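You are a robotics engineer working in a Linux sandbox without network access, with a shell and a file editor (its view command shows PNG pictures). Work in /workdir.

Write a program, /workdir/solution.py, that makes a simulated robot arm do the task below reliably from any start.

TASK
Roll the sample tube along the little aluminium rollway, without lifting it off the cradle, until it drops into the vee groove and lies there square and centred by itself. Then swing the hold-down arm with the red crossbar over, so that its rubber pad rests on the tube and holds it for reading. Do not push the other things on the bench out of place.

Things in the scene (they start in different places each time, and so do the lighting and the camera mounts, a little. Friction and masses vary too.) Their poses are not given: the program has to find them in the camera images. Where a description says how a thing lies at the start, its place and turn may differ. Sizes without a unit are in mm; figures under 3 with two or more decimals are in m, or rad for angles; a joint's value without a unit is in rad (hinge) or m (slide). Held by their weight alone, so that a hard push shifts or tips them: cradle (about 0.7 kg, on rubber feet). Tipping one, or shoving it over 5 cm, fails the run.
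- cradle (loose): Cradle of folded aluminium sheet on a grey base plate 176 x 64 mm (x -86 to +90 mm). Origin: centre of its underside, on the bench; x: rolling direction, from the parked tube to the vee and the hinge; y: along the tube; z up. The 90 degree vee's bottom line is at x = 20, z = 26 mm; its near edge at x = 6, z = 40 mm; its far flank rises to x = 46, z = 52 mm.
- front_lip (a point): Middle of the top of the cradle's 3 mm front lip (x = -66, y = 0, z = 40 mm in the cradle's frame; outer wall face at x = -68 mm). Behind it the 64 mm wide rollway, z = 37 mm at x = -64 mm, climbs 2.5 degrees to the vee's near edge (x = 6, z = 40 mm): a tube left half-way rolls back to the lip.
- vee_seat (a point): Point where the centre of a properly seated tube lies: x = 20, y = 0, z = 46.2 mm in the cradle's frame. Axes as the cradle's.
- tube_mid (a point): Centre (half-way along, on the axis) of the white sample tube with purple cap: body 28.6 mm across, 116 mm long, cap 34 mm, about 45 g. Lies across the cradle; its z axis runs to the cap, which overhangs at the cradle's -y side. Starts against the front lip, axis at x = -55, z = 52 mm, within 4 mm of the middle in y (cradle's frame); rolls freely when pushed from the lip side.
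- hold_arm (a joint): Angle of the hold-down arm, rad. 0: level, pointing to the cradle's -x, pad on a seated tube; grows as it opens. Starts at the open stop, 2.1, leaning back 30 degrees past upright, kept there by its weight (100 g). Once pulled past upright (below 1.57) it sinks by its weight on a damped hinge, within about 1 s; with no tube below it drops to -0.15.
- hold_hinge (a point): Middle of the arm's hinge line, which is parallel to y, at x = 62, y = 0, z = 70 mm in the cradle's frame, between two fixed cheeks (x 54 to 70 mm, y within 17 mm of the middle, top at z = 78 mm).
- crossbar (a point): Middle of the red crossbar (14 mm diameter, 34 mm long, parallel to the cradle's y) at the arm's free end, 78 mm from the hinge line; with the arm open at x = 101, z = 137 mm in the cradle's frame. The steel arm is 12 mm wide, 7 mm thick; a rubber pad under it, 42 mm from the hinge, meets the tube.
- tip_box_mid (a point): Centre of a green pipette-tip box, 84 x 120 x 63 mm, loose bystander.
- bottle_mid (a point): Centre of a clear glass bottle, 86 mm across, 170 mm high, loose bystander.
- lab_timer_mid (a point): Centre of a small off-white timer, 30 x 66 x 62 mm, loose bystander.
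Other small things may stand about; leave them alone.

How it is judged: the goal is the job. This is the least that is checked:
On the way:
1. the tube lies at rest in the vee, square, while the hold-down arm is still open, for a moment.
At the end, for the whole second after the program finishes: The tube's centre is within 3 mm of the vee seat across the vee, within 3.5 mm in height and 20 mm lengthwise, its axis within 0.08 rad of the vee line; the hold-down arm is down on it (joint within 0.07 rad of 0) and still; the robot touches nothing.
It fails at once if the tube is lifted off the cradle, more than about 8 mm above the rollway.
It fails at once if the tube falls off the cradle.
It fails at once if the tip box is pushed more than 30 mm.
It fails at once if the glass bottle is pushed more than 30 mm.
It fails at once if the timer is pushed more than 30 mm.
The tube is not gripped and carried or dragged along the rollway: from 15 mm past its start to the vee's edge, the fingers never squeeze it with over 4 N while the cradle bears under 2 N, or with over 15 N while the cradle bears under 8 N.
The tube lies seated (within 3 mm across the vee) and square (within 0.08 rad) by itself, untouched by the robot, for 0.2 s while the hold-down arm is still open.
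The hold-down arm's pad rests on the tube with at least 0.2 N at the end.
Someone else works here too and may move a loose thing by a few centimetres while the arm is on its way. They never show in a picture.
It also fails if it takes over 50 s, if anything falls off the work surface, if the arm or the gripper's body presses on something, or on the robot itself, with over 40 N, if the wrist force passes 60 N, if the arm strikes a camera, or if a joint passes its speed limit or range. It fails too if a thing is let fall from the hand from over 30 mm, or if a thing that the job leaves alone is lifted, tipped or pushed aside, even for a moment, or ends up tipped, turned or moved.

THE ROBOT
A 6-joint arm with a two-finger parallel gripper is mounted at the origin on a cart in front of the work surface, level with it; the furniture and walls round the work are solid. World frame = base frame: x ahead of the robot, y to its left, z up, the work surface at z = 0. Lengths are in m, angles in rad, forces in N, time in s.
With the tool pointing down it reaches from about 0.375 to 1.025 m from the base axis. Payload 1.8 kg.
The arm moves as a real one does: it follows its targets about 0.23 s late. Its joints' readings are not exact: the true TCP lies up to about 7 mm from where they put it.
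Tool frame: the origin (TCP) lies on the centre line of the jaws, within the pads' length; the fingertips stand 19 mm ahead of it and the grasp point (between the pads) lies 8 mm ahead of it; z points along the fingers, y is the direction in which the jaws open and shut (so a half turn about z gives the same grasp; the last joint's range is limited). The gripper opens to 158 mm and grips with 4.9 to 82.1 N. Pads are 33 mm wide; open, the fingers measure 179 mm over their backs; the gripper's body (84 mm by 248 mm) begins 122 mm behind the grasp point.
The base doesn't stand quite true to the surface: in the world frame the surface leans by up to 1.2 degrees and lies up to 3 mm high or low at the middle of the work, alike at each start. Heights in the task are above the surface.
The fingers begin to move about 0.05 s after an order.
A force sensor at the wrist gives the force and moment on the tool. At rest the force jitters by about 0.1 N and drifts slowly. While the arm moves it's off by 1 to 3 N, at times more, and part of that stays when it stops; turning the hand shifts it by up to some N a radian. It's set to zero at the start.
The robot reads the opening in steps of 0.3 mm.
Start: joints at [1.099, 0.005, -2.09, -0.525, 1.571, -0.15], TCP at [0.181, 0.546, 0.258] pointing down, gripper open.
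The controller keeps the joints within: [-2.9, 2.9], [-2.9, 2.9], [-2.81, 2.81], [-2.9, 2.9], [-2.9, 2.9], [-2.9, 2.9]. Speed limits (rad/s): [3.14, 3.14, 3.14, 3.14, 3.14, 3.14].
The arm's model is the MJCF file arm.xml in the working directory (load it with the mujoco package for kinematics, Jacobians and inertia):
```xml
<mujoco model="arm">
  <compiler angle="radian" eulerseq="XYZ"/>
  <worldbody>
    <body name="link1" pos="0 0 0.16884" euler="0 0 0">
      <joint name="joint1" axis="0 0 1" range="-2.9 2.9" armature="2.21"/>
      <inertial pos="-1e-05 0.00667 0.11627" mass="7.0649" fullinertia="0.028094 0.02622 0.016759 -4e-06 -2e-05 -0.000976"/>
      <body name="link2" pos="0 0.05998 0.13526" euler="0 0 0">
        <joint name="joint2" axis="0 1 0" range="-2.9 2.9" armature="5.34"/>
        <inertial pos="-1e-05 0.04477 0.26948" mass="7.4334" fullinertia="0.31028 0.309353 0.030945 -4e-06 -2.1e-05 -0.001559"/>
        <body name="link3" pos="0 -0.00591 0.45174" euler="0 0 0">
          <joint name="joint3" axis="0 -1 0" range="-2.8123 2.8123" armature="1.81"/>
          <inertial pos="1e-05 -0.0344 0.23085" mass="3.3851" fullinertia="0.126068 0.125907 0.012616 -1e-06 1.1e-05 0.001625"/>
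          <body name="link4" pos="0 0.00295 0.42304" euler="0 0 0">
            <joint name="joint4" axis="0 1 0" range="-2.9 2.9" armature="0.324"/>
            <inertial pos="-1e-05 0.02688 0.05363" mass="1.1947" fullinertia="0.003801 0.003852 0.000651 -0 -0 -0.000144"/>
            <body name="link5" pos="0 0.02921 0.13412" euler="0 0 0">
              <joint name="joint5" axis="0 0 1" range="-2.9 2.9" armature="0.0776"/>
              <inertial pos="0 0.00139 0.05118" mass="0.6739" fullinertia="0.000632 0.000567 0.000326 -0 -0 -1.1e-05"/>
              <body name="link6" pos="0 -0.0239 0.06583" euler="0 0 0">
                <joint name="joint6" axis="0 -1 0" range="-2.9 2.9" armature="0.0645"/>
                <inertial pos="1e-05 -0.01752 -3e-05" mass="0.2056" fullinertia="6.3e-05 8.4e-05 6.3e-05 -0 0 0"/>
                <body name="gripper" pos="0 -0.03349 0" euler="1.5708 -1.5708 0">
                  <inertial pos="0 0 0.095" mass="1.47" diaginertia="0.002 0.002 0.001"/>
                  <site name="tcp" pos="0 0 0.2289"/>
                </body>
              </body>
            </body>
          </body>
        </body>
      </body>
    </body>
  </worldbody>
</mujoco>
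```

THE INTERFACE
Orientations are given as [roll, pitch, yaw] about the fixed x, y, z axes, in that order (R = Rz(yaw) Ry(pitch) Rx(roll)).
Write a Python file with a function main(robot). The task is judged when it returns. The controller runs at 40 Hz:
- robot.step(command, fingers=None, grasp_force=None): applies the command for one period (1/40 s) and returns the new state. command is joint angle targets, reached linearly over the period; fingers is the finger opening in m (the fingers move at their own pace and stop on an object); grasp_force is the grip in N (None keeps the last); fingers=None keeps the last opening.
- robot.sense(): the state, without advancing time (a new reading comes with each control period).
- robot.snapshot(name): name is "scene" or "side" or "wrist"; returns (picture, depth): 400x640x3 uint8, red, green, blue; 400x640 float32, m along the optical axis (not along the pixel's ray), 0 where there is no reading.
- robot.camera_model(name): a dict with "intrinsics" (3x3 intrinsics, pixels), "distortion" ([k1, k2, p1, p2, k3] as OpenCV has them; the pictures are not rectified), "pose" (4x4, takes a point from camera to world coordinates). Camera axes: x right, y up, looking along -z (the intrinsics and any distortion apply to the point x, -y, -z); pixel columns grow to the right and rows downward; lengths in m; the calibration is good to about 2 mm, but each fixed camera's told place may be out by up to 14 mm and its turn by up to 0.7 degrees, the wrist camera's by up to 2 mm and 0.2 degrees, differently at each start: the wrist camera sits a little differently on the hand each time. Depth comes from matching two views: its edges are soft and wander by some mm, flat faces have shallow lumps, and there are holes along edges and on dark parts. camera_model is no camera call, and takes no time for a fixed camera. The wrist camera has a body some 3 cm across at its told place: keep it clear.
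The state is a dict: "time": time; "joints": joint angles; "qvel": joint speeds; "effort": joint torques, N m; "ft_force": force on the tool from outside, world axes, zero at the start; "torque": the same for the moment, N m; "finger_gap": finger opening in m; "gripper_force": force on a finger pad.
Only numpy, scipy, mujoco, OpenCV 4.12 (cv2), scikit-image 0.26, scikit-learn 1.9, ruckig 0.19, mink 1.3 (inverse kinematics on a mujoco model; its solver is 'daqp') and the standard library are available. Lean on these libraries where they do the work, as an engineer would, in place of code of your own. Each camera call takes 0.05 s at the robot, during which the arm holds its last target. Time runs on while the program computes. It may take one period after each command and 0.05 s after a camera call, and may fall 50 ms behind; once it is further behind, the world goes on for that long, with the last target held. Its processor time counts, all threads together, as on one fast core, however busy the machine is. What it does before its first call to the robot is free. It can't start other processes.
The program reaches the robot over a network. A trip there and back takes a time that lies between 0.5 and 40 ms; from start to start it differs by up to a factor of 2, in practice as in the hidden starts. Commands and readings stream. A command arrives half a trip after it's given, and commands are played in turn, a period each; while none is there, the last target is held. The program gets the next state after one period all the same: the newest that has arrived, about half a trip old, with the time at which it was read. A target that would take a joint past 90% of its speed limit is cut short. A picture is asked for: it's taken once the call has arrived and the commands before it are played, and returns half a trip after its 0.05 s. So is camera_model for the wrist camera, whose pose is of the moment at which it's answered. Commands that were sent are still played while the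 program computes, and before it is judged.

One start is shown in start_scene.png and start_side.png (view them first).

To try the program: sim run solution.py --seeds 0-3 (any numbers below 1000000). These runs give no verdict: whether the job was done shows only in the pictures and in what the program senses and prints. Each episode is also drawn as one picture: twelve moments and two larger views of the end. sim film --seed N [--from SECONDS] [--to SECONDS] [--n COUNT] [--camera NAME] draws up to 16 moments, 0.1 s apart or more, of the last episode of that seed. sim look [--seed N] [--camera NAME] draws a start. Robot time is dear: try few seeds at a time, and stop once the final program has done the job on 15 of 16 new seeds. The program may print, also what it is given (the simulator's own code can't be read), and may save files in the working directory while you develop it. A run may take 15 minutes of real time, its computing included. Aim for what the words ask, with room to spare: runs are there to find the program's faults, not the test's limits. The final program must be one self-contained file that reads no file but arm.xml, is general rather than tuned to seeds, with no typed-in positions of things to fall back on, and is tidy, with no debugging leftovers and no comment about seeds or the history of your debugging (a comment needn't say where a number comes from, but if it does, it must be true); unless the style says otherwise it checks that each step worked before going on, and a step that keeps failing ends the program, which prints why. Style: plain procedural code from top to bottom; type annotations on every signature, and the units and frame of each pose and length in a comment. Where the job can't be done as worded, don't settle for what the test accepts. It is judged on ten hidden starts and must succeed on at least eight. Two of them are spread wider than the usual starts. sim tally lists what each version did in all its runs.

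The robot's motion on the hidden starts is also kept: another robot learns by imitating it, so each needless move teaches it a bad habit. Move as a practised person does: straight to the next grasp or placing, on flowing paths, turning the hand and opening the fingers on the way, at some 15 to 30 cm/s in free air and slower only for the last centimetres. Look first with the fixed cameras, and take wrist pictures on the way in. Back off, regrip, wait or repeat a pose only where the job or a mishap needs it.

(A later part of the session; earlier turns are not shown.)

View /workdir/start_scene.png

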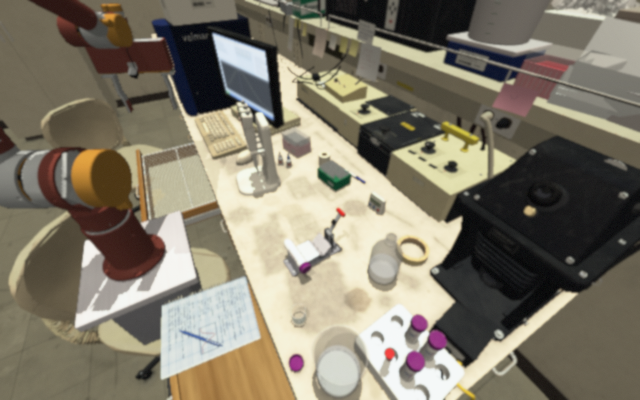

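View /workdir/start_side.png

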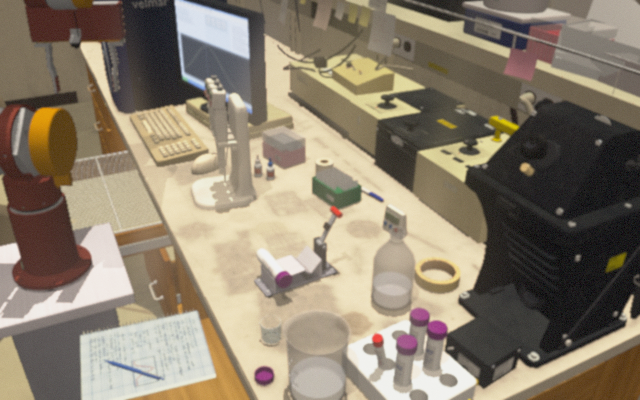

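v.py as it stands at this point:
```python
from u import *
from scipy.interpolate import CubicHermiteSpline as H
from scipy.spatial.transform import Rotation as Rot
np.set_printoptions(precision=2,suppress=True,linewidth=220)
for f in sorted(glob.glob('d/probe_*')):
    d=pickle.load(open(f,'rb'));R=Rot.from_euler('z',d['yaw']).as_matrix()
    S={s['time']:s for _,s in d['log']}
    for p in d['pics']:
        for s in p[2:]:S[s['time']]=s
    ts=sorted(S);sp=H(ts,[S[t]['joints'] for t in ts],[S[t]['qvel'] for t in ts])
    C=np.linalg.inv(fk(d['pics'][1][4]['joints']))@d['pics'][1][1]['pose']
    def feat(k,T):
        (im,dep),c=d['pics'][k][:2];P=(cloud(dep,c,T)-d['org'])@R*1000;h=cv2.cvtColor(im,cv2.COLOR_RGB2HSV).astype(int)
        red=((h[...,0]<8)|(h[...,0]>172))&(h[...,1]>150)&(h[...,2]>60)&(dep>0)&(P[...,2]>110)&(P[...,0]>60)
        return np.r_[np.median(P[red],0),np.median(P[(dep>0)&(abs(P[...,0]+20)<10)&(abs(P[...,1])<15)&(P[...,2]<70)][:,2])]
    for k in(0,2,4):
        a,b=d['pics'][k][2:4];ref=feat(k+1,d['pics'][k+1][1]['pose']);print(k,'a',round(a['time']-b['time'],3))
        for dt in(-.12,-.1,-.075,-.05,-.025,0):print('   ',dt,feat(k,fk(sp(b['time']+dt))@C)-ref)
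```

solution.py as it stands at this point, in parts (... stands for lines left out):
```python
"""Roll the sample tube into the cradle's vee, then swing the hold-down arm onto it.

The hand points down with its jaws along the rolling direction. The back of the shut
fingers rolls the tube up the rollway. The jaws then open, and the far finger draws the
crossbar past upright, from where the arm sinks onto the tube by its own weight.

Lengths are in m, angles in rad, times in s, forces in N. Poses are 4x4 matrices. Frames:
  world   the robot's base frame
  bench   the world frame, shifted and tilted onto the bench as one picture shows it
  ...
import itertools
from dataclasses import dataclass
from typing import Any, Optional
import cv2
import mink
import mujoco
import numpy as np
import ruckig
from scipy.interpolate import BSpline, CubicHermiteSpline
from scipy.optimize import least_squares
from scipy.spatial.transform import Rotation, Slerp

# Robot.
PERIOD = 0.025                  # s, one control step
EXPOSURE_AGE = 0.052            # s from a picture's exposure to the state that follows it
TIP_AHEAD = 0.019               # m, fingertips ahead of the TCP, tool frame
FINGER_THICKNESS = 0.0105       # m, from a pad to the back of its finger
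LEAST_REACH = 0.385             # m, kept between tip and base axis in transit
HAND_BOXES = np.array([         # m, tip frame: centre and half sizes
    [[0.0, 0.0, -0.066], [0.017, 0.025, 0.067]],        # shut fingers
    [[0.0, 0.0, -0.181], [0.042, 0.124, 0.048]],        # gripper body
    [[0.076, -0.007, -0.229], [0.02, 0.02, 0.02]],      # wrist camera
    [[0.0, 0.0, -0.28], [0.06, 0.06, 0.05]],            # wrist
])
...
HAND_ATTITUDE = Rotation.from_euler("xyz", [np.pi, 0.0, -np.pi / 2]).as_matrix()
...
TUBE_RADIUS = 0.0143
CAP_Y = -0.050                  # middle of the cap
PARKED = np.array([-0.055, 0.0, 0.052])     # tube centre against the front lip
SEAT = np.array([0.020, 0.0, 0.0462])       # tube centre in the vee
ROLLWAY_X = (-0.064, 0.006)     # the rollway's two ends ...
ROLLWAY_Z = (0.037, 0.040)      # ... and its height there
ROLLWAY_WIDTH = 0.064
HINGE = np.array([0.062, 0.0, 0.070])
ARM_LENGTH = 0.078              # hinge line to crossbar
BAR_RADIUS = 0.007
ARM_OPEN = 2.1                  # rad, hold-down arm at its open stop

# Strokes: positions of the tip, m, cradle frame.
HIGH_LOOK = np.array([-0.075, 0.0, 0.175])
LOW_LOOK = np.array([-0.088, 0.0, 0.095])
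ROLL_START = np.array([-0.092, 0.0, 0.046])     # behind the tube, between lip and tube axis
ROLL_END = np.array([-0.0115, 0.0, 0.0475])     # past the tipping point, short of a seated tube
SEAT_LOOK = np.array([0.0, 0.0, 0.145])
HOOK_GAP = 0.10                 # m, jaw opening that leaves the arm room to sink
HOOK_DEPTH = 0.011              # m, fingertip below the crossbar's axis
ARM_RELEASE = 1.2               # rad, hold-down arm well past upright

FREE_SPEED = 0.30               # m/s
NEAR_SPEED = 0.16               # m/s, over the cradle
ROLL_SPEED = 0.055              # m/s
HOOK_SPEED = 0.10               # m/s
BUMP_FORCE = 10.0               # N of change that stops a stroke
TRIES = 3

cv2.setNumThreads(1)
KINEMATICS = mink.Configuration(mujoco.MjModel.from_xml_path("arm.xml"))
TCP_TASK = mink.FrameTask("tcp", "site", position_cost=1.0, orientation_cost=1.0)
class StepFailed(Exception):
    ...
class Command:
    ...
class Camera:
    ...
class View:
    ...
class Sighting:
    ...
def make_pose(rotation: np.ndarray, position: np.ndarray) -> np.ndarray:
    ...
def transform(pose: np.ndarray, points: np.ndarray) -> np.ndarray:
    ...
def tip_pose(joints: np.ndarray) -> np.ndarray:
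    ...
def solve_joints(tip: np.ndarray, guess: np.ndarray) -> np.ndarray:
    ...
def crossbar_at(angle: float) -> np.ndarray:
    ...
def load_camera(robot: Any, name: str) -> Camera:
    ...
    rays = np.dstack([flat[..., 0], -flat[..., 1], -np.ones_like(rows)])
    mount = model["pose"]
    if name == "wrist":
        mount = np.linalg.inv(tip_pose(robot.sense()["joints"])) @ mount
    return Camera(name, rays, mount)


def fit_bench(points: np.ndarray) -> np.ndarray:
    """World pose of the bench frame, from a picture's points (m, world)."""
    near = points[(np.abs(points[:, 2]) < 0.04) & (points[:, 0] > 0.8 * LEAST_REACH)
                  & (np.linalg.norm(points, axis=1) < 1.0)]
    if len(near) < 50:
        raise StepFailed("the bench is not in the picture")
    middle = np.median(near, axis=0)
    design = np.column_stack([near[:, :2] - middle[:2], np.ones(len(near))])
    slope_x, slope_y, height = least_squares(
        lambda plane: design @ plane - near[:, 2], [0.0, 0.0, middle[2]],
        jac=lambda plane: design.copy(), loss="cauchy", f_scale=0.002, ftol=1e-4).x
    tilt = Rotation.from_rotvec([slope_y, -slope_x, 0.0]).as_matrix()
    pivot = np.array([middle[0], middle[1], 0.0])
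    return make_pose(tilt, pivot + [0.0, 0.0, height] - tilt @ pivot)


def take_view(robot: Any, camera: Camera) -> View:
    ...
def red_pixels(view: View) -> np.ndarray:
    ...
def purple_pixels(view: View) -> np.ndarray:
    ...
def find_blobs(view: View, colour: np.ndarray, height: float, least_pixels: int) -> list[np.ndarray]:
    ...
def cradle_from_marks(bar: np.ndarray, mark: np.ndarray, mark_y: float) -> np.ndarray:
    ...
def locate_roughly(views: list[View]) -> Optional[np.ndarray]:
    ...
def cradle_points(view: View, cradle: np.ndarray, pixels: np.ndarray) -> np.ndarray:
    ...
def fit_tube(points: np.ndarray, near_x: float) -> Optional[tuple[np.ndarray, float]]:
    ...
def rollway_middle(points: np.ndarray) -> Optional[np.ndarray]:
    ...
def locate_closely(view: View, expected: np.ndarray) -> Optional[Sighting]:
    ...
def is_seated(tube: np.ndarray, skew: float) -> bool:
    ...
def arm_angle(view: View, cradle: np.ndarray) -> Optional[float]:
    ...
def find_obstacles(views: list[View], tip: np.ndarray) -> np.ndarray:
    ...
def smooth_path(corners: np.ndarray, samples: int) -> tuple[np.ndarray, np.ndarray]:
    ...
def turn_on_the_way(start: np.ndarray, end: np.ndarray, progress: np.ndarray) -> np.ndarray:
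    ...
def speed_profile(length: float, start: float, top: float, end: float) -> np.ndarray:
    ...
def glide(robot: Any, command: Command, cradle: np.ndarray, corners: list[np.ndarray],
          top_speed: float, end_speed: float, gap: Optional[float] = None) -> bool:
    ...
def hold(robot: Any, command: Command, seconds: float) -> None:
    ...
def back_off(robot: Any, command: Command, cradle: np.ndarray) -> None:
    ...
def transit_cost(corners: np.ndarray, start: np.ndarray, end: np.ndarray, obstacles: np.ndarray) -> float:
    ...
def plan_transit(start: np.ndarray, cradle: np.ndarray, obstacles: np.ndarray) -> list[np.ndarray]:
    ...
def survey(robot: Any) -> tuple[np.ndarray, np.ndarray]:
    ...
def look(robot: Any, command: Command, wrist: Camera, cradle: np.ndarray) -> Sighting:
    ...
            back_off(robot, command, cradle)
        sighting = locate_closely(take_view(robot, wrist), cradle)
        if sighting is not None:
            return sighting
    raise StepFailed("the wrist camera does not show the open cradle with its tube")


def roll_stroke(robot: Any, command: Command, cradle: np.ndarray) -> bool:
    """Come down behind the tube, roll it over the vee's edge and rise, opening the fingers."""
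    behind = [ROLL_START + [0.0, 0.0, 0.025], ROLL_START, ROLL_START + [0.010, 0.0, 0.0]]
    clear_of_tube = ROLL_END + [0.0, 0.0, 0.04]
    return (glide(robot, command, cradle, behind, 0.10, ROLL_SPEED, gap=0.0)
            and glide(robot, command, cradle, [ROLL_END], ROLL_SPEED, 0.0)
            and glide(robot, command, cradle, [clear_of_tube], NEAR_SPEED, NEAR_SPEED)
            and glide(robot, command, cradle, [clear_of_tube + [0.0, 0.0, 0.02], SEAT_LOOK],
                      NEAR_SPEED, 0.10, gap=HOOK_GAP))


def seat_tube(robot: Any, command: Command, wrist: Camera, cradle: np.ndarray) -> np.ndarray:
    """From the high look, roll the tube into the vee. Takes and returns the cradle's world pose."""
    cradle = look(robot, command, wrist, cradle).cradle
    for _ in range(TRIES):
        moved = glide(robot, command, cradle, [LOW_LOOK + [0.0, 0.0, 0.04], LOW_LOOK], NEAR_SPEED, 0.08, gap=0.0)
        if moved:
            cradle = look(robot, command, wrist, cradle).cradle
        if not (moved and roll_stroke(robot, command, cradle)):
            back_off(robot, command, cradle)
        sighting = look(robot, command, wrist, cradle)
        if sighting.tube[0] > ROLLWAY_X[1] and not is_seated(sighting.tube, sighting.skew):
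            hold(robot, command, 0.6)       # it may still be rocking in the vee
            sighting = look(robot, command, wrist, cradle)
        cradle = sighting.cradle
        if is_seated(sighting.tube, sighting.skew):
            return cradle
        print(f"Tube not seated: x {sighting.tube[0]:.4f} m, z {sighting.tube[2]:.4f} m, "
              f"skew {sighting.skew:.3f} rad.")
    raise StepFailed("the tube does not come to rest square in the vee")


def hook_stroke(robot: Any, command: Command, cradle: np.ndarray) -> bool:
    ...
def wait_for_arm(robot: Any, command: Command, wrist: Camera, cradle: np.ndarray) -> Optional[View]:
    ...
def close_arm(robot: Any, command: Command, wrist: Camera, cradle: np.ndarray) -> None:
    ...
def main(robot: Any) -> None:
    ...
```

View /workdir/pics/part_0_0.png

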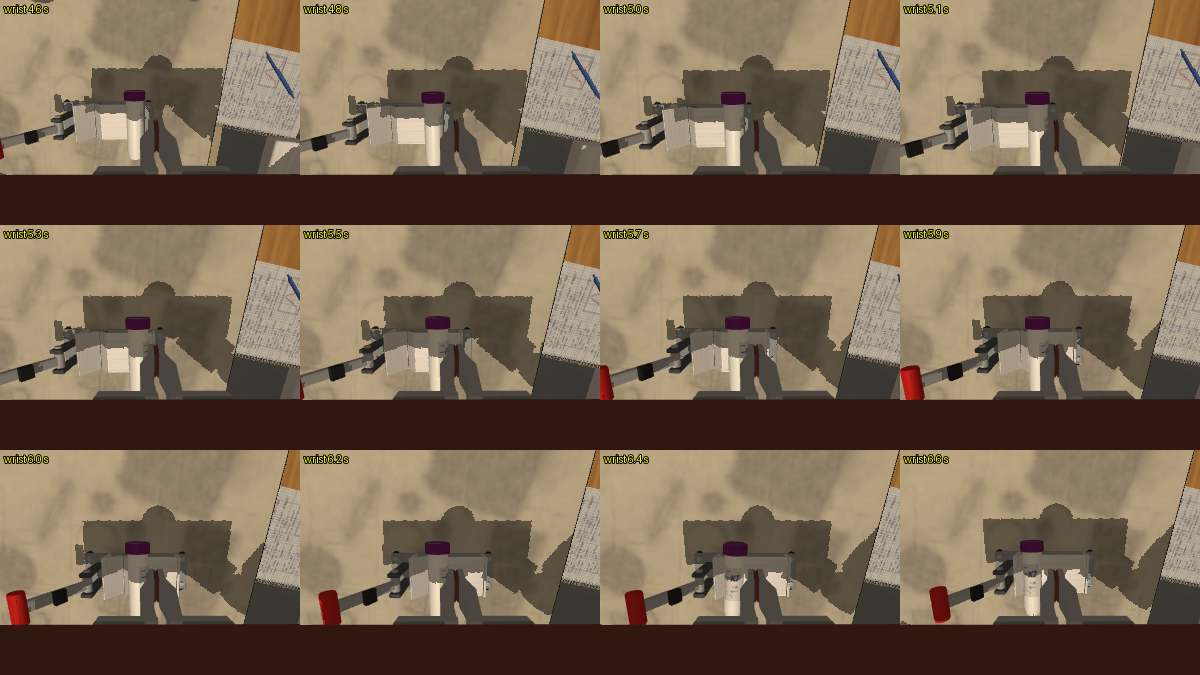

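```bash
cd /workdir; cat > zoom.py <<'E'
import cv2,sys,numpy as np
im=cv2.imread(sys.argv[1]);o=[]
for r in range(im.shape[0]//225):
    for c in range(4):
        t=im[r*225:(r+1)*225,c*300:(c+1)*300]
        z=cv2.resize(np.clip(t[80:175,100:180]*1.5,0,255).astype(np.uint8),None,fx=3.7,fy=3.7,interpolation=cv2.INTER_CUBIC);z[:14,:70]=t[:14,:70];o.append(z)
cv2.imwrite('a.png',np.vstack([np.hstack(o[i:i+6]) for i in range(0,len(o)-5,6)]))
E
python zoom.py pics/part_0_0.png
```

View /workdir/a.png

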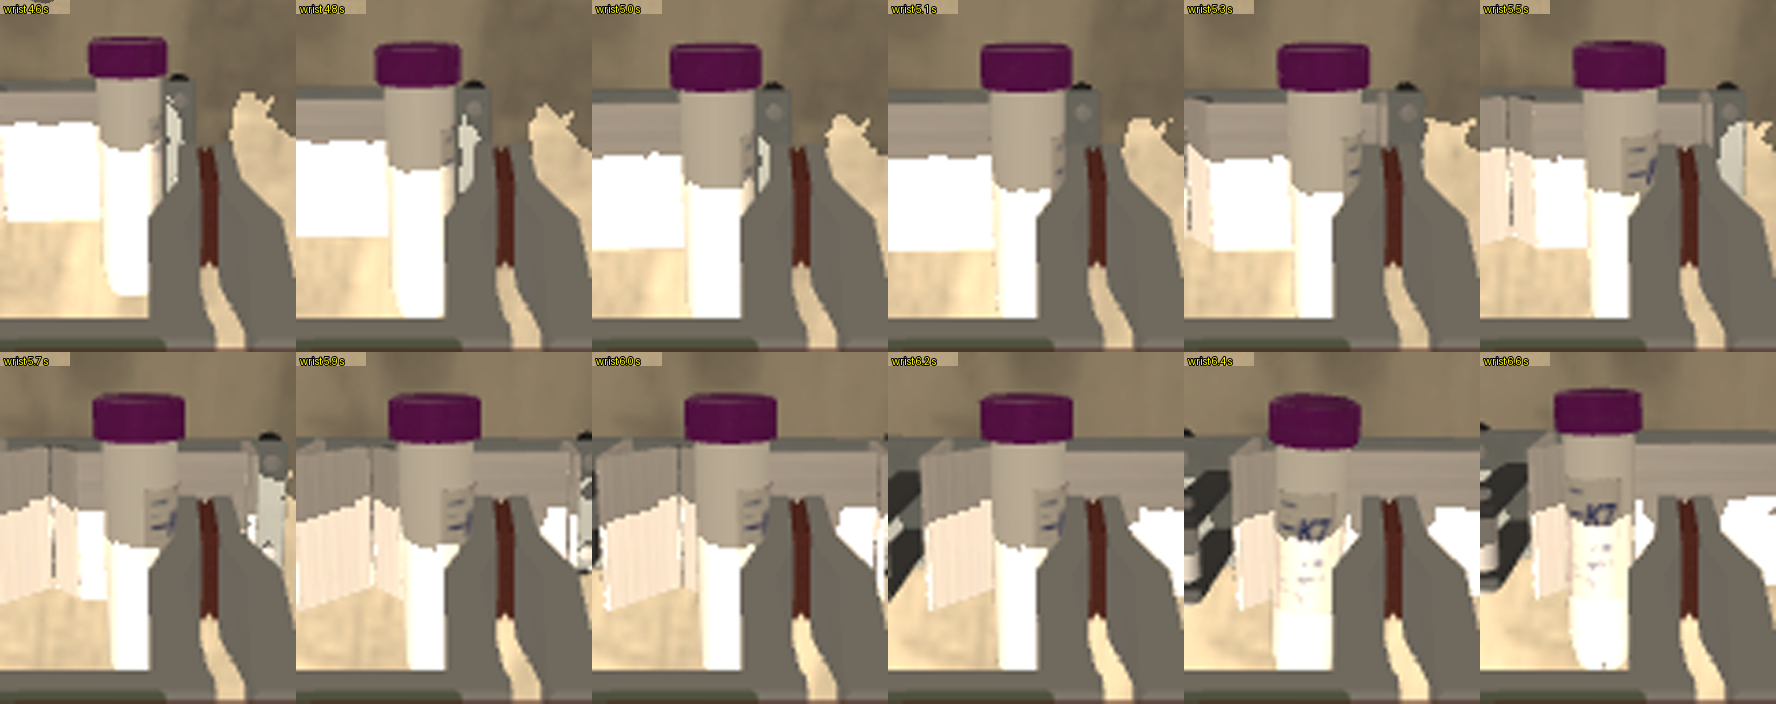

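```bash
cd /workdir; cp solution.py v1.py; python - <<'E'
import pickle,glob,numpy as np
for f in sorted(glob.glob('d/run_*')):
    d=pickle.load(open(f,'rb'));print(np.round([s['gripper_force'] for q,s in d['log'] if 4.9<s['time']<6.5],3))
E
cat > t2.py <<'E'

def main(robot):
    wrist = load_camera(robot, "wrist")
    cradle, obstacles = survey(robot)
    c = Command(robot.sense()["joints"])
    glide(robot, c, cradle, plan_transit(tip_pose(c.joints), cradle, obstacles), FREE_SPEED, NEAR_SPEED, gap=0.0)
    cradle = look(robot, c, wrist, cradle).cradle
    p=np.array([-0.02,0.09,0.006])
    glide(robot,c,cradle,[p+[0,0,.12],p],.2,0);hold(robot,c,.4)
    def go(p):
        c.joints=solve_joints(make_pose(cradle[:3,:3]@HAND_ATTITUDE,transform(cradle,p)),c.joints);return cradle[:3,:3].T@robot.step(c.joints)['ft_force']
    f0=np.mean([go(p) for _ in range(8)],0)
    for _ in range(150):
        p[2]-=.0002
        if (go(p)-f0)[2]>6:break
    print('z',p[2])
    for sg in(1,-1):
        F=[]
        for i in range(50):
            p[0]+=sg*.0006;f=go(p)-f0;F.append(f);p[2]+=np.clip((f[2]-12)*1e-5,-1e-4,1e-4)
        F=np.array(F).reshape(-1,10,3).mean(1);print(np.round(F[:,2],1),np.round(np.hypot(F[:,0],F[:,1])/F[:,2],2))
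E
cat v1.py t2.py > exp.py; sim run exp.py --seeds 0-3
```

```text
[0.    0.    0.    0.    0.    0.    0.    0.    0.    0.106 0.067 0.
 0.015 0.164 0.109 0.    0.092 0.059 0.    0.032 0.    0.02  0.    0.095
 0.087 0.082 0.086 0.083 0.081 0.082 0.08  0.08  0.081 0.082 0.081 0.08
 0.082 0.081 0.081 0.081 0.081 0.081 0.081 0.081 0.081 0.081 0.08  0.082
 0.08  0.084 0.078 0.08  0.069 0.044 0.    0.    0.    0.    0.    0.
 0.    0.    0.    0.   ]
[0.    0.    0.    0.    0.472 0.103 0.    0.118 0.134 0.    0.209 0.135
 0.    0.058 0.    0.11  0.    0.12  0.09  0.083 0.088 0.087 0.086 0.096
 0.086 0.09  0.092 0.094 0.092 0.09  0.09  0.089 0.091 0.093 0.091 0.091
 0.091 0.091 0.091 0.091 0.093 0.091 0.091 0.091 0.091 0.091 0.091 0.081
 0.05  0.    0.    0.    0.    0.    0.    0.    0.    0.    0.    0.
 0.    0.    0.    0.   ]
seed 0: stopped at 7.19 s: the force at the wrist passed 60 N (7.19 s, 0.11 s of it while the program computed)
  peaks (forces smoothed over 0.04 s; joint_speed as a share of its limit): {'wrist_N': 60.95, 'joint_speed': 0.26}
  printed:
    z -0.005199999999999997
seed 1: stopped at 7.37 s: the force at the wrist passed 60 N (7.37 s, 0.12 s of it while the program computed)
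  peaks (forces smoothed over 0.04 s; joint_speed as a share of its limit): {'wrist_N': 60.5, 'joint_speed': 0.27}
  printed:
    z -0.0061999999999999954
seed 2: stopped at 7.16 s: the force at the wrist passed 60 N (7.16 s, 0.11 s of it while the program computed)
  peaks (forces smoothed over 0.04 s; joint_speed as a share of its limit): {'wrist_N': 60.81, 'joint_speed': 0.25}
  printed:
    z -0.0029999999999999988
seed 3: stopped at 7.24 s: the force at the wrist passed 60 N (7.24 s, 0.12 s of it while the program computed)
  peaks (forces smoothed over 0.04 s; joint_speed as a share of its limit): {'wrist_N': 60.55, 'joint_speed': 0.24}
  printed:
    z -0.0021999999999999984
seed 0 drawn, picture: /workdir/pics/film_16_0.png
seed 1 drawn, picture: /workdir/pics/film_16_1.png
seed 2 drawn, picture: /workdir/pics/film_16_2.png
seed 3 drawn, picture: /workdir/pics/film_16_3.png
4 run
```

```bash
cd /workdir; cat > t2.py <<'E'

class _R:
    def __init__(s,r):s.r=r;s.f=[]
    def __getattr__(s,n):return getattr(s.r,n)
    def step(s,q,**k):
        st=s.r.step(q,**k);s.f.append(st['gripper_force']);return st
def main(robot):
    global HAND_ATTITUDE
    robot=_R(robot);np.set_printoptions(precision=3,suppress=True,linewidth=200)
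    wrist = load_camera(robot, "wrist")
    cradle, obstacles = survey(robot)
    c = Command(robot.sense()["joints"])
    glide(robot, c, cradle, plan_transit(tip_pose(c.joints), cradle, obstacles), FREE_SPEED, NEAR_SPEED, gap=0.0)
    cradle = look(robot, c, wrist, cradle).cradle
    A=np.array;H=HAND_ATTITUDE
    def cap():
        v=take_view(robot,wrist);print('cap',[transform(np.linalg.inv(cradle)@v.bench,b) for b in find_blobs(v,purple_pixels(v),.052,100)])
    cap()
    HAND_ATTITUDE=Rotation.from_euler('y',-.35).as_matrix()@H
    glide(robot,c,cradle,[A([-.095,0,.12]),A([-.095,0,.048])],.12,0);robot.f=[];print(robot.sense()['time'])
    glide(robot,c,cradle,[A([-.04,0,.047])],.04,0);print('wedge',A(robot.f[::2]),robot.sense()['time'])
    glide(robot,c,cradle,[A([-.092,0,.048])],.06,0)
    HAND_ATTITUDE=H
    glide(robot,c,cradle,[A([-.092,-.03,.047])],.05,0);robot.f=[];print(robot.sense()['time'])
    glide(robot,c,cradle,[A([-.084,-.028,.046]),A([-.078,-.024,.046]),A([-.0115,.040,.0475])],.065,0);print('diag',A(robot.f[::2]),robot.sense()['time'])
    glide(robot,c,cradle,[A([-.0115,.03,.12])],.15,0);cap()
E
cat v1.py t2.py > exp.py; sim run exp.py --seeds 0-1
```

```text
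seed 0: ran (12.13 s, 0.13 s of it while the program computed)
  peaks (forces smoothed over 0.04 s; joint_speed as a share of its limit): {'wrist_N': 2.22, 'joint_speed': 0.45}
  printed:
    cap [array([-0.057, -0.05 ,  0.05 ])]
    4.8167
    wedge [0.    0.    0.    0.    0.    0.    0.    0.    0.    0.    0.    0.    0.    0.    0.095 0.115 0.118 0.119 0.109 0.106 0.102 0.101 0.098 0.096 0.094 0.092 0.091 0.09  0.088 0.087 0.086] 6.3417
    8.1417
    diag [0.    0.    0.    0.    0.    0.    0.    0.    0.    0.    0.003 0.057 0.058 0.059 0.063 0.062 0.022 0.    0.055 0.064 0.053 0.046 0.053 0.053 0.049 0.051 0.049 0.049 0.039 0.041 0.042 0.04  0.024
     0.042 0.039 0.036 0.013] 9.9667
    cap [array([ 0.019, -0.042,  0.051])]
seed 1: ran (12.11 s, 0.14 s of it while the program computed)
  peaks (forces smoothed over 0.04 s; joint_speed as a share of its limit): {'wrist_N': 2.26, 'joint_speed': 0.33}
  printed:
    cap [array([-0.056, -0.052,  0.052])]
    4.8083
    wedge [0.    0.    0.    0.    0.    0.    0.    0.    0.    0.    0.    0.    0.    0.316 0.13  0.123 0.119 0.123 0.121 0.119 0.118 0.116 0.115 0.114 0.112 0.111 0.11  0.109 0.108 0.106 0.104] 6.3333
    8.1333
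    diag [0.    0.    0.    0.    0.    0.    0.    0.    0.    0.    0.108 0.074 0.071 0.07  0.069 0.066 0.041 0.051 0.045 0.047 0.048 0.037 0.043 0.044 0.04  0.042 0.042 0.049 0.044 0.044 0.045 0.045 0.043
     0.041 0.041 0.039 0.   ] 9.9583
    cap [array([ 0.02 , -0.047,  0.05 ])]
seed 0 drawn, picture: /workdir/pics/film_18_0.png
seed 1 drawn, picture: /workdir/pics/film_18_1.png
2 run
```

```bash
cd /workdir; sim film --seed 0 --from 8.6 --to 10.2 --n 12 --camera wrist; python zoom.py pics/part_0_1.png; cp a.png b.png;  sim film --seed 0 --from 5.4 --to 6.6 --n 12 --camera wrist; python zoom.py pics/part_0_2.png; python -c "
import cv2,numpy as np;cv2.imwrite('a.png',np.vstack([cv2.imread('a.png'),cv2.imread('b.png')]))"; ls pics
```

View /workdir/a.png

```text
picture: /workdir/pics/part_1_0.png
picture: /workdir/pics/part_2_0.png
film_10_0.png
film_10_5.png
film_12_0.png
film_12_1.png
film_16_0.png
film_16_1.png
film_16_2.png
film_16_3.png
film_18_0.png
film_18_1.png
look_1.png
part_0_0.png
part_1_0.png
part_2_0.png
[ WARN:0@0.010] global loadsave.cpp:275 findDecoder imread_('pics/part_0_1.png'): can't open/read file: check file path/integrity
Traceback (most recent call last):
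  File "/workdir/zoom.py", line 3, in <module>
    for r in range(im.shape[0]//225):
                   ^^^^^^^^
AttributeError: 'NoneType' object has no attribute 'shape'
[ WARN:0@0.008] global loadsave.cpp:275 findDecoder imread_('pics/part_0_2.png'): can't open/read file: check file path/integrity
Traceback (most recent call last):
  File "/workdir/zoom.py", line 3, in <module>
    for r in range(im.shape[0]//225):
                   ^^^^^^^^
AttributeError: 'NoneType' object has no attribute 'shape'
```

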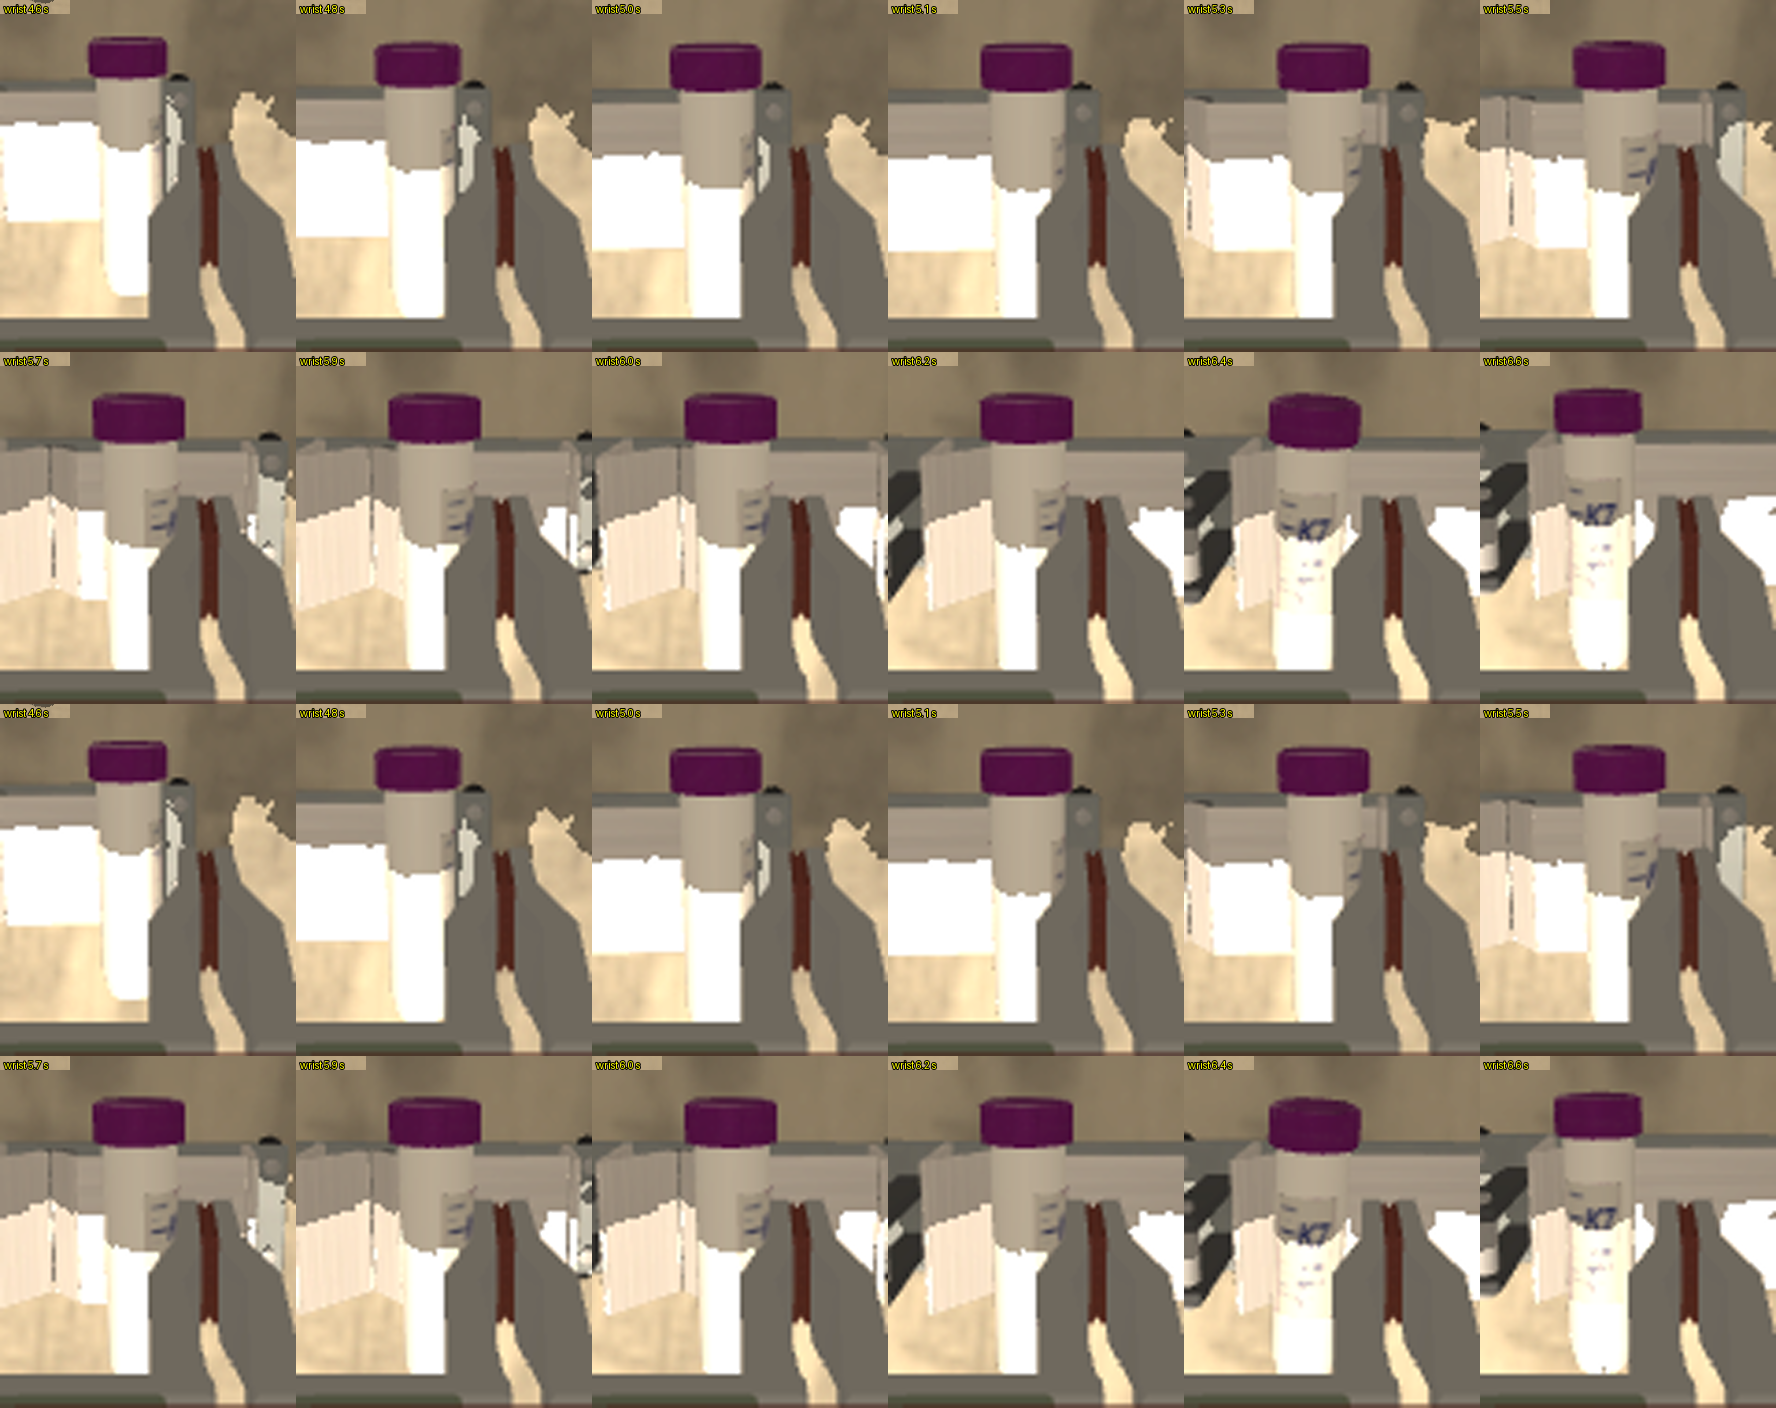

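```bash
cd /workdir; python zoom.py pics/part_1_0.png; cp a.png b.png; python zoom.py pics/part_2_0.png; python -c "
import cv2,numpy as np;cv2.imwrite('a.png',np.vstack([cv2.imread('a.png'),cv2.imread('b.png')]))"
```

View /workdir/a.png

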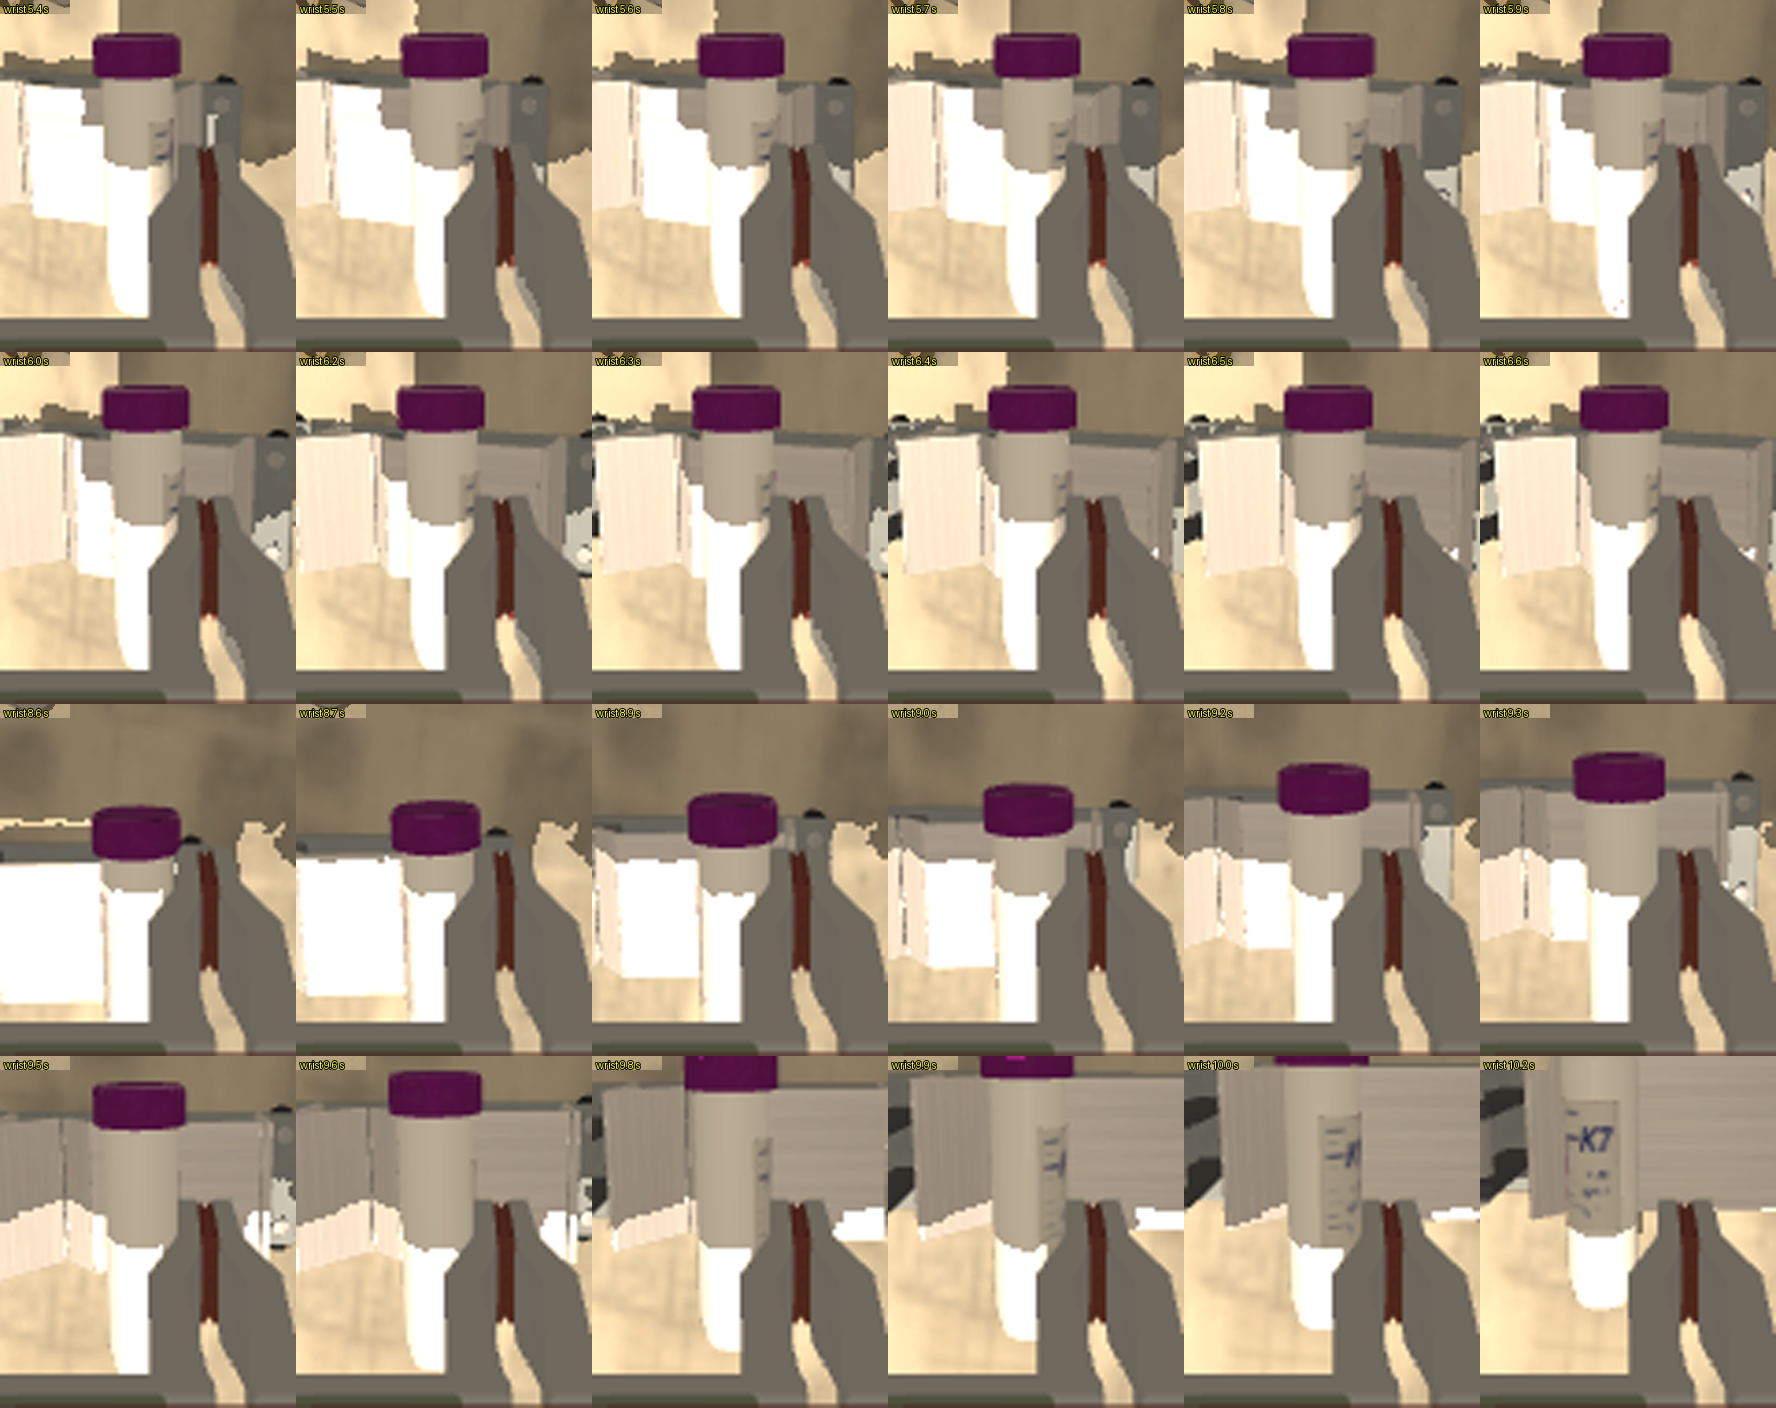

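```bash
cd /workdir; cat > v.py <<'E'
import pickle,glob,numpy as np,solution as S
np.set_printoptions(precision=1,suppress=True,linewidth=220)
class R:
    def __init__(s,d):s.d=d
    def camera_model(s,n):return s.d[n][1]
    def sense(s):return s.d['s']
w=S.load_camera(R(pickle.load(open(sorted(glob.glob('d/cap_*'))[0],'rb'))),'wrist')
class W:
    def __init__(s,p):s.p=p;s.k=2
    def snapshot(s,n):s.k=3;return s.p[0]
    def sense(s):return s.p[s.k]
for f in sorted(glob.glob('d/probe_*')):
    d=pickle.load(open(f,'rb'));e=S.make_pose(S.Rotation.from_euler('z',d['yaw']).as_matrix(),d['org'])
    for p in (d['pics'][1],d['pics'][4]):
        v=S.take_view(W(p),w);s=S.locate_closely(v,e);P=S.transform(np.linalg.inv(s.cradle)@v.bench,v.points[p[0][1]>0])*1000
        Q=P[(abs(P[:,0]-s.tube[0]*1000)<4)&(P[:,2]<80)]
        ys=np.r_[-62:-38:2,30:64:2];print(ys*1.);print(np.array([np.median(Q[abs(Q[:,1]-y)<1,2]) if (abs(Q[:,1]-y)<1).any() else 0 for y in ys]))
        cam=S.transform(w.mount,(w.rays*p[0][1][...,None])[p[0][1]>0])*1000
        k=(abs(cam[:,1])<9)&(abs(cam[:,1])>3)&(cam[:,2]>-35)&(cam[:,2]<-8)&(abs(cam[:,0])<30);print('face',np.median(cam[k,0]),k.sum())
E
python v.py
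```

```text
[-62. -60. -58. -56. -54. -52. -50. -48. -46. -44. -42. -40.  30.  32.  34.  36.  38.  40.  42.  44.  46.  48.  50.  52.  54.  56.  58.  60.  62.]
[ 0.2  1.9 14.5 55.1 68.1 68.4 68.5 68.8 68.8 68.2 67.1 66.  66.1 65.3 66.4 65.8 66.7 65.8 66.1 65.8 65.9 66.  64.6 64.5 63.7 60.9 57.3 53.1 50.9]
face 16.294161332513873 176
[-62. -60. -58. -56. -54. -52. -50. -48. -46. -44. -42. -40.  30.  32.  34.  36.  38.  40.  42.  44.  46.  48.  50.  52.  54.  56.  58.  60.  62.]
[ 0.4  0.1  0.3  8.6 67.8 69.2 68.9 69.2 69.  68.5 68.  66.4 65.9 66.4 66.8 66.6  0.   0.   0.   0.   0.   0.   0.   0.   0.   0.   0.   0.   0. ]
face 16.48511195636894 173
[-62. -60. -58. -56. -54. -52. -50. -48. -46. -44. -42. -40.  30.  32.  34.  36.  38.  40.  42.  44.  46.  48.  50.  52.  54.  56.  58.  60.  62.]
[-0.4 -0.1  0.5  7.8 55.5 68.  68.3 68.  68.6 68.8 67.8 67.8 66.4 65.6 65.5 65.2 65.6 66.1 66.  66.2 66.  66.2 66.1 64.9 64.2 62.7 59.4 55.7 51.6]
face 19.278764629820298 197
[-62. -60. -58. -56. -54. -52. -50. -48. -46. -44. -42. -40.  30.  32.  34.  36.  38.  40.  42.  44.  46.  48.  50.  52.  54.  56.  58.  60.  62.]
[-0.1 -0.6 -0.3  1.  55.9 68.6 68.7 68.8 68.3 68.3 68.2 67.7  0.   0.   0.   0.   0.   0.   0.   0.   0.   0.   0.   0.   0.   0.   0.   0.   0. ]
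face 19.107457643143714 177
```

```bash
cd /workdir; python - <<'E'
s=open('solution.py').read()
def rep(a,b):
    global s
    assert s.count(a)==1,a
    s=s.replace(a,b)
a=s.index("The hand points down");b=s.index("Lengths are in m")
s=s[:a]+'''The hand points down with its jaws along the rolling direction. The fingers grip too well
to slip on the tube, so a level push would only skid it. Instead the back of the shut
fingers strokes the tube's overhanging end, rising as fast as it advances: it moves with
the tube's surface, and the tube rolls up the rollway and on into the vee. The jaws then
open, and the far finger draws the crossbar past upright, from where the arm sinks onto
the tube by its own weight.

'''+s[b:]
a=s.index("HIGH_LOOK = ");b=s.index("HOOK_GAP =")
s=s[:a]+'''LANE_Y = ROLLWAY_WIDTH / 2 + 0.006 + FINGER_WIDTH / 2       # fingers just beside the cradle
TOUCH_X = PARKED[0] - TUBE_RADIUS - FINGER_THICKNESS        # fingers against the parked tube
HIGH_LOOK = np.array([-0.080, LANE_Y, 0.175])
LOW_LOOK = np.array([-0.090, LANE_Y, 0.095])
ROLL_START = np.array([TOUCH_X - 0.002, LANE_Y, 0.009])
ROLL_END = ROLL_START + [0.056, 0.0, 0.058]
SEAT_LOOK = np.array([0.0, 0.0, 0.15])
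'''+s[b:]
rep("LEAST_REACH = ","FINGER_WIDTH = 0.033            # m\nLEAST_REACH = ")
rep("ROLL_SPEED = 0.055              # m/s","TOUCH_SPEED = 0.05              # m/s, as the fingers meet the tube\nROLL_SPEED = 0.19               # m/s, enough for the tube to run on over the vee's edge")
a=s.index("def roll_stroke");b=s.index("def seat_tube")
s=s[:a]+'''def roll_stroke(robot: Any, command: Command, cradle: np.ndarray) -> bool:
    """Dip behind the tube's free end, stroke it up and forward, and rise, opening the fingers."""
    dip = [ROLL_START + [-0.012, 0.0, 0.03], ROLL_START + [-0.012, 0.0, -0.002], ROLL_START]
    rise = [ROLL_END + [0.012, 0.0, 0.014], SEAT_LOOK - [0.005, 0.0, 0.03], SEAT_LOOK]
    return (glide(robot, command, cradle, dip, NEAR_SPEED, TOUCH_SPEED, gap=0.0)
            and glide(robot, command, cradle, [ROLL_END], ROLL_SPEED, ROLL_SPEED)
            and glide(robot, command, cradle, rise, ROLL_SPEED, 0.10, gap=HOOK_GAP))


'''+s[b:]
rep('''def fit_bench(''','''def trim_wrist_mount(robot: Any, wrist: Camera) -> None:
    """Correct the camera's place along the tip's x by the fingers' sides, which it sees."""
    _, depth = robot.snapshot(wrist.name)
    x, y, z = transform(wrist.mount, (wrist.rays * depth[..., None])[depth > 0]).T  # m, tip frame
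    behind_pad = np.abs(y) - robot.sense()["finger_gap"] / 2
    on_side = ((behind_pad > 0.003) & (behind_pad < 0.009) & (z > -0.035) & (z < -0.008)
               & (np.abs(x - FINGER_WIDTH / 2) < 0.006))
    if on_side.sum() > 30:
        wrist.mount[0, 3] -= np.percentile(x[on_side], 65) - FINGER_WIDTH / 2


def fit_bench(''')
rep('''        cradle, obstacles = survey(robot)
''','''        trim_wrist_mount(robot, wrist)
        cradle, obstacles = survey(robot)
''')
open('solution.py','w').write(s)
E
cat > v.py <<'E'
import pickle,glob,numpy as np,solution as S
np.set_printoptions(precision=1,suppress=True,linewidth=220)
class R:
    def __init__(s,d):s.d=d
    def camera_model(s,n):return s.d[n][1]
    def sense(s):return s.d['s']
    def snapshot(s,n):return s.d[n][0]
for f in sorted(glob.glob('d/cap_*')):
    r=R(pickle.load(open(f,'rb')));w=S.load_camera(r,'wrist');depth=r.d['wrist'][0][1]
    x,y,z=S.transform(w.mount,(w.rays*depth[...,None])[depth>0]).T;b=abs(y)-.079
    k=(b>.003)&(b<.009)&(z>-.035)&(z<-.008)&(abs(x-.0165)<.006);print(k.sum(),np.percentile(x[k],[25,50,65,80,90])*1000)
E
python v.py
```

```text
147 [15.5 15.8 16.1 16.7 16.9]
145 [16.5 16.9 17.1 17.2 17.4]
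145 [15.9 16.2 16.6 16.9 17. ]
161 [15.  15.5 15.7 15.9 16.1]
140 [17.4 17.7 18.  18.2 18.4]
132 [18.1 18.4 18.6 18.8 18.9]
170 [16.3 16.6 16.7 17.  17.2]
141 [16.7 16.9 17.1 17.3 17.4]
```

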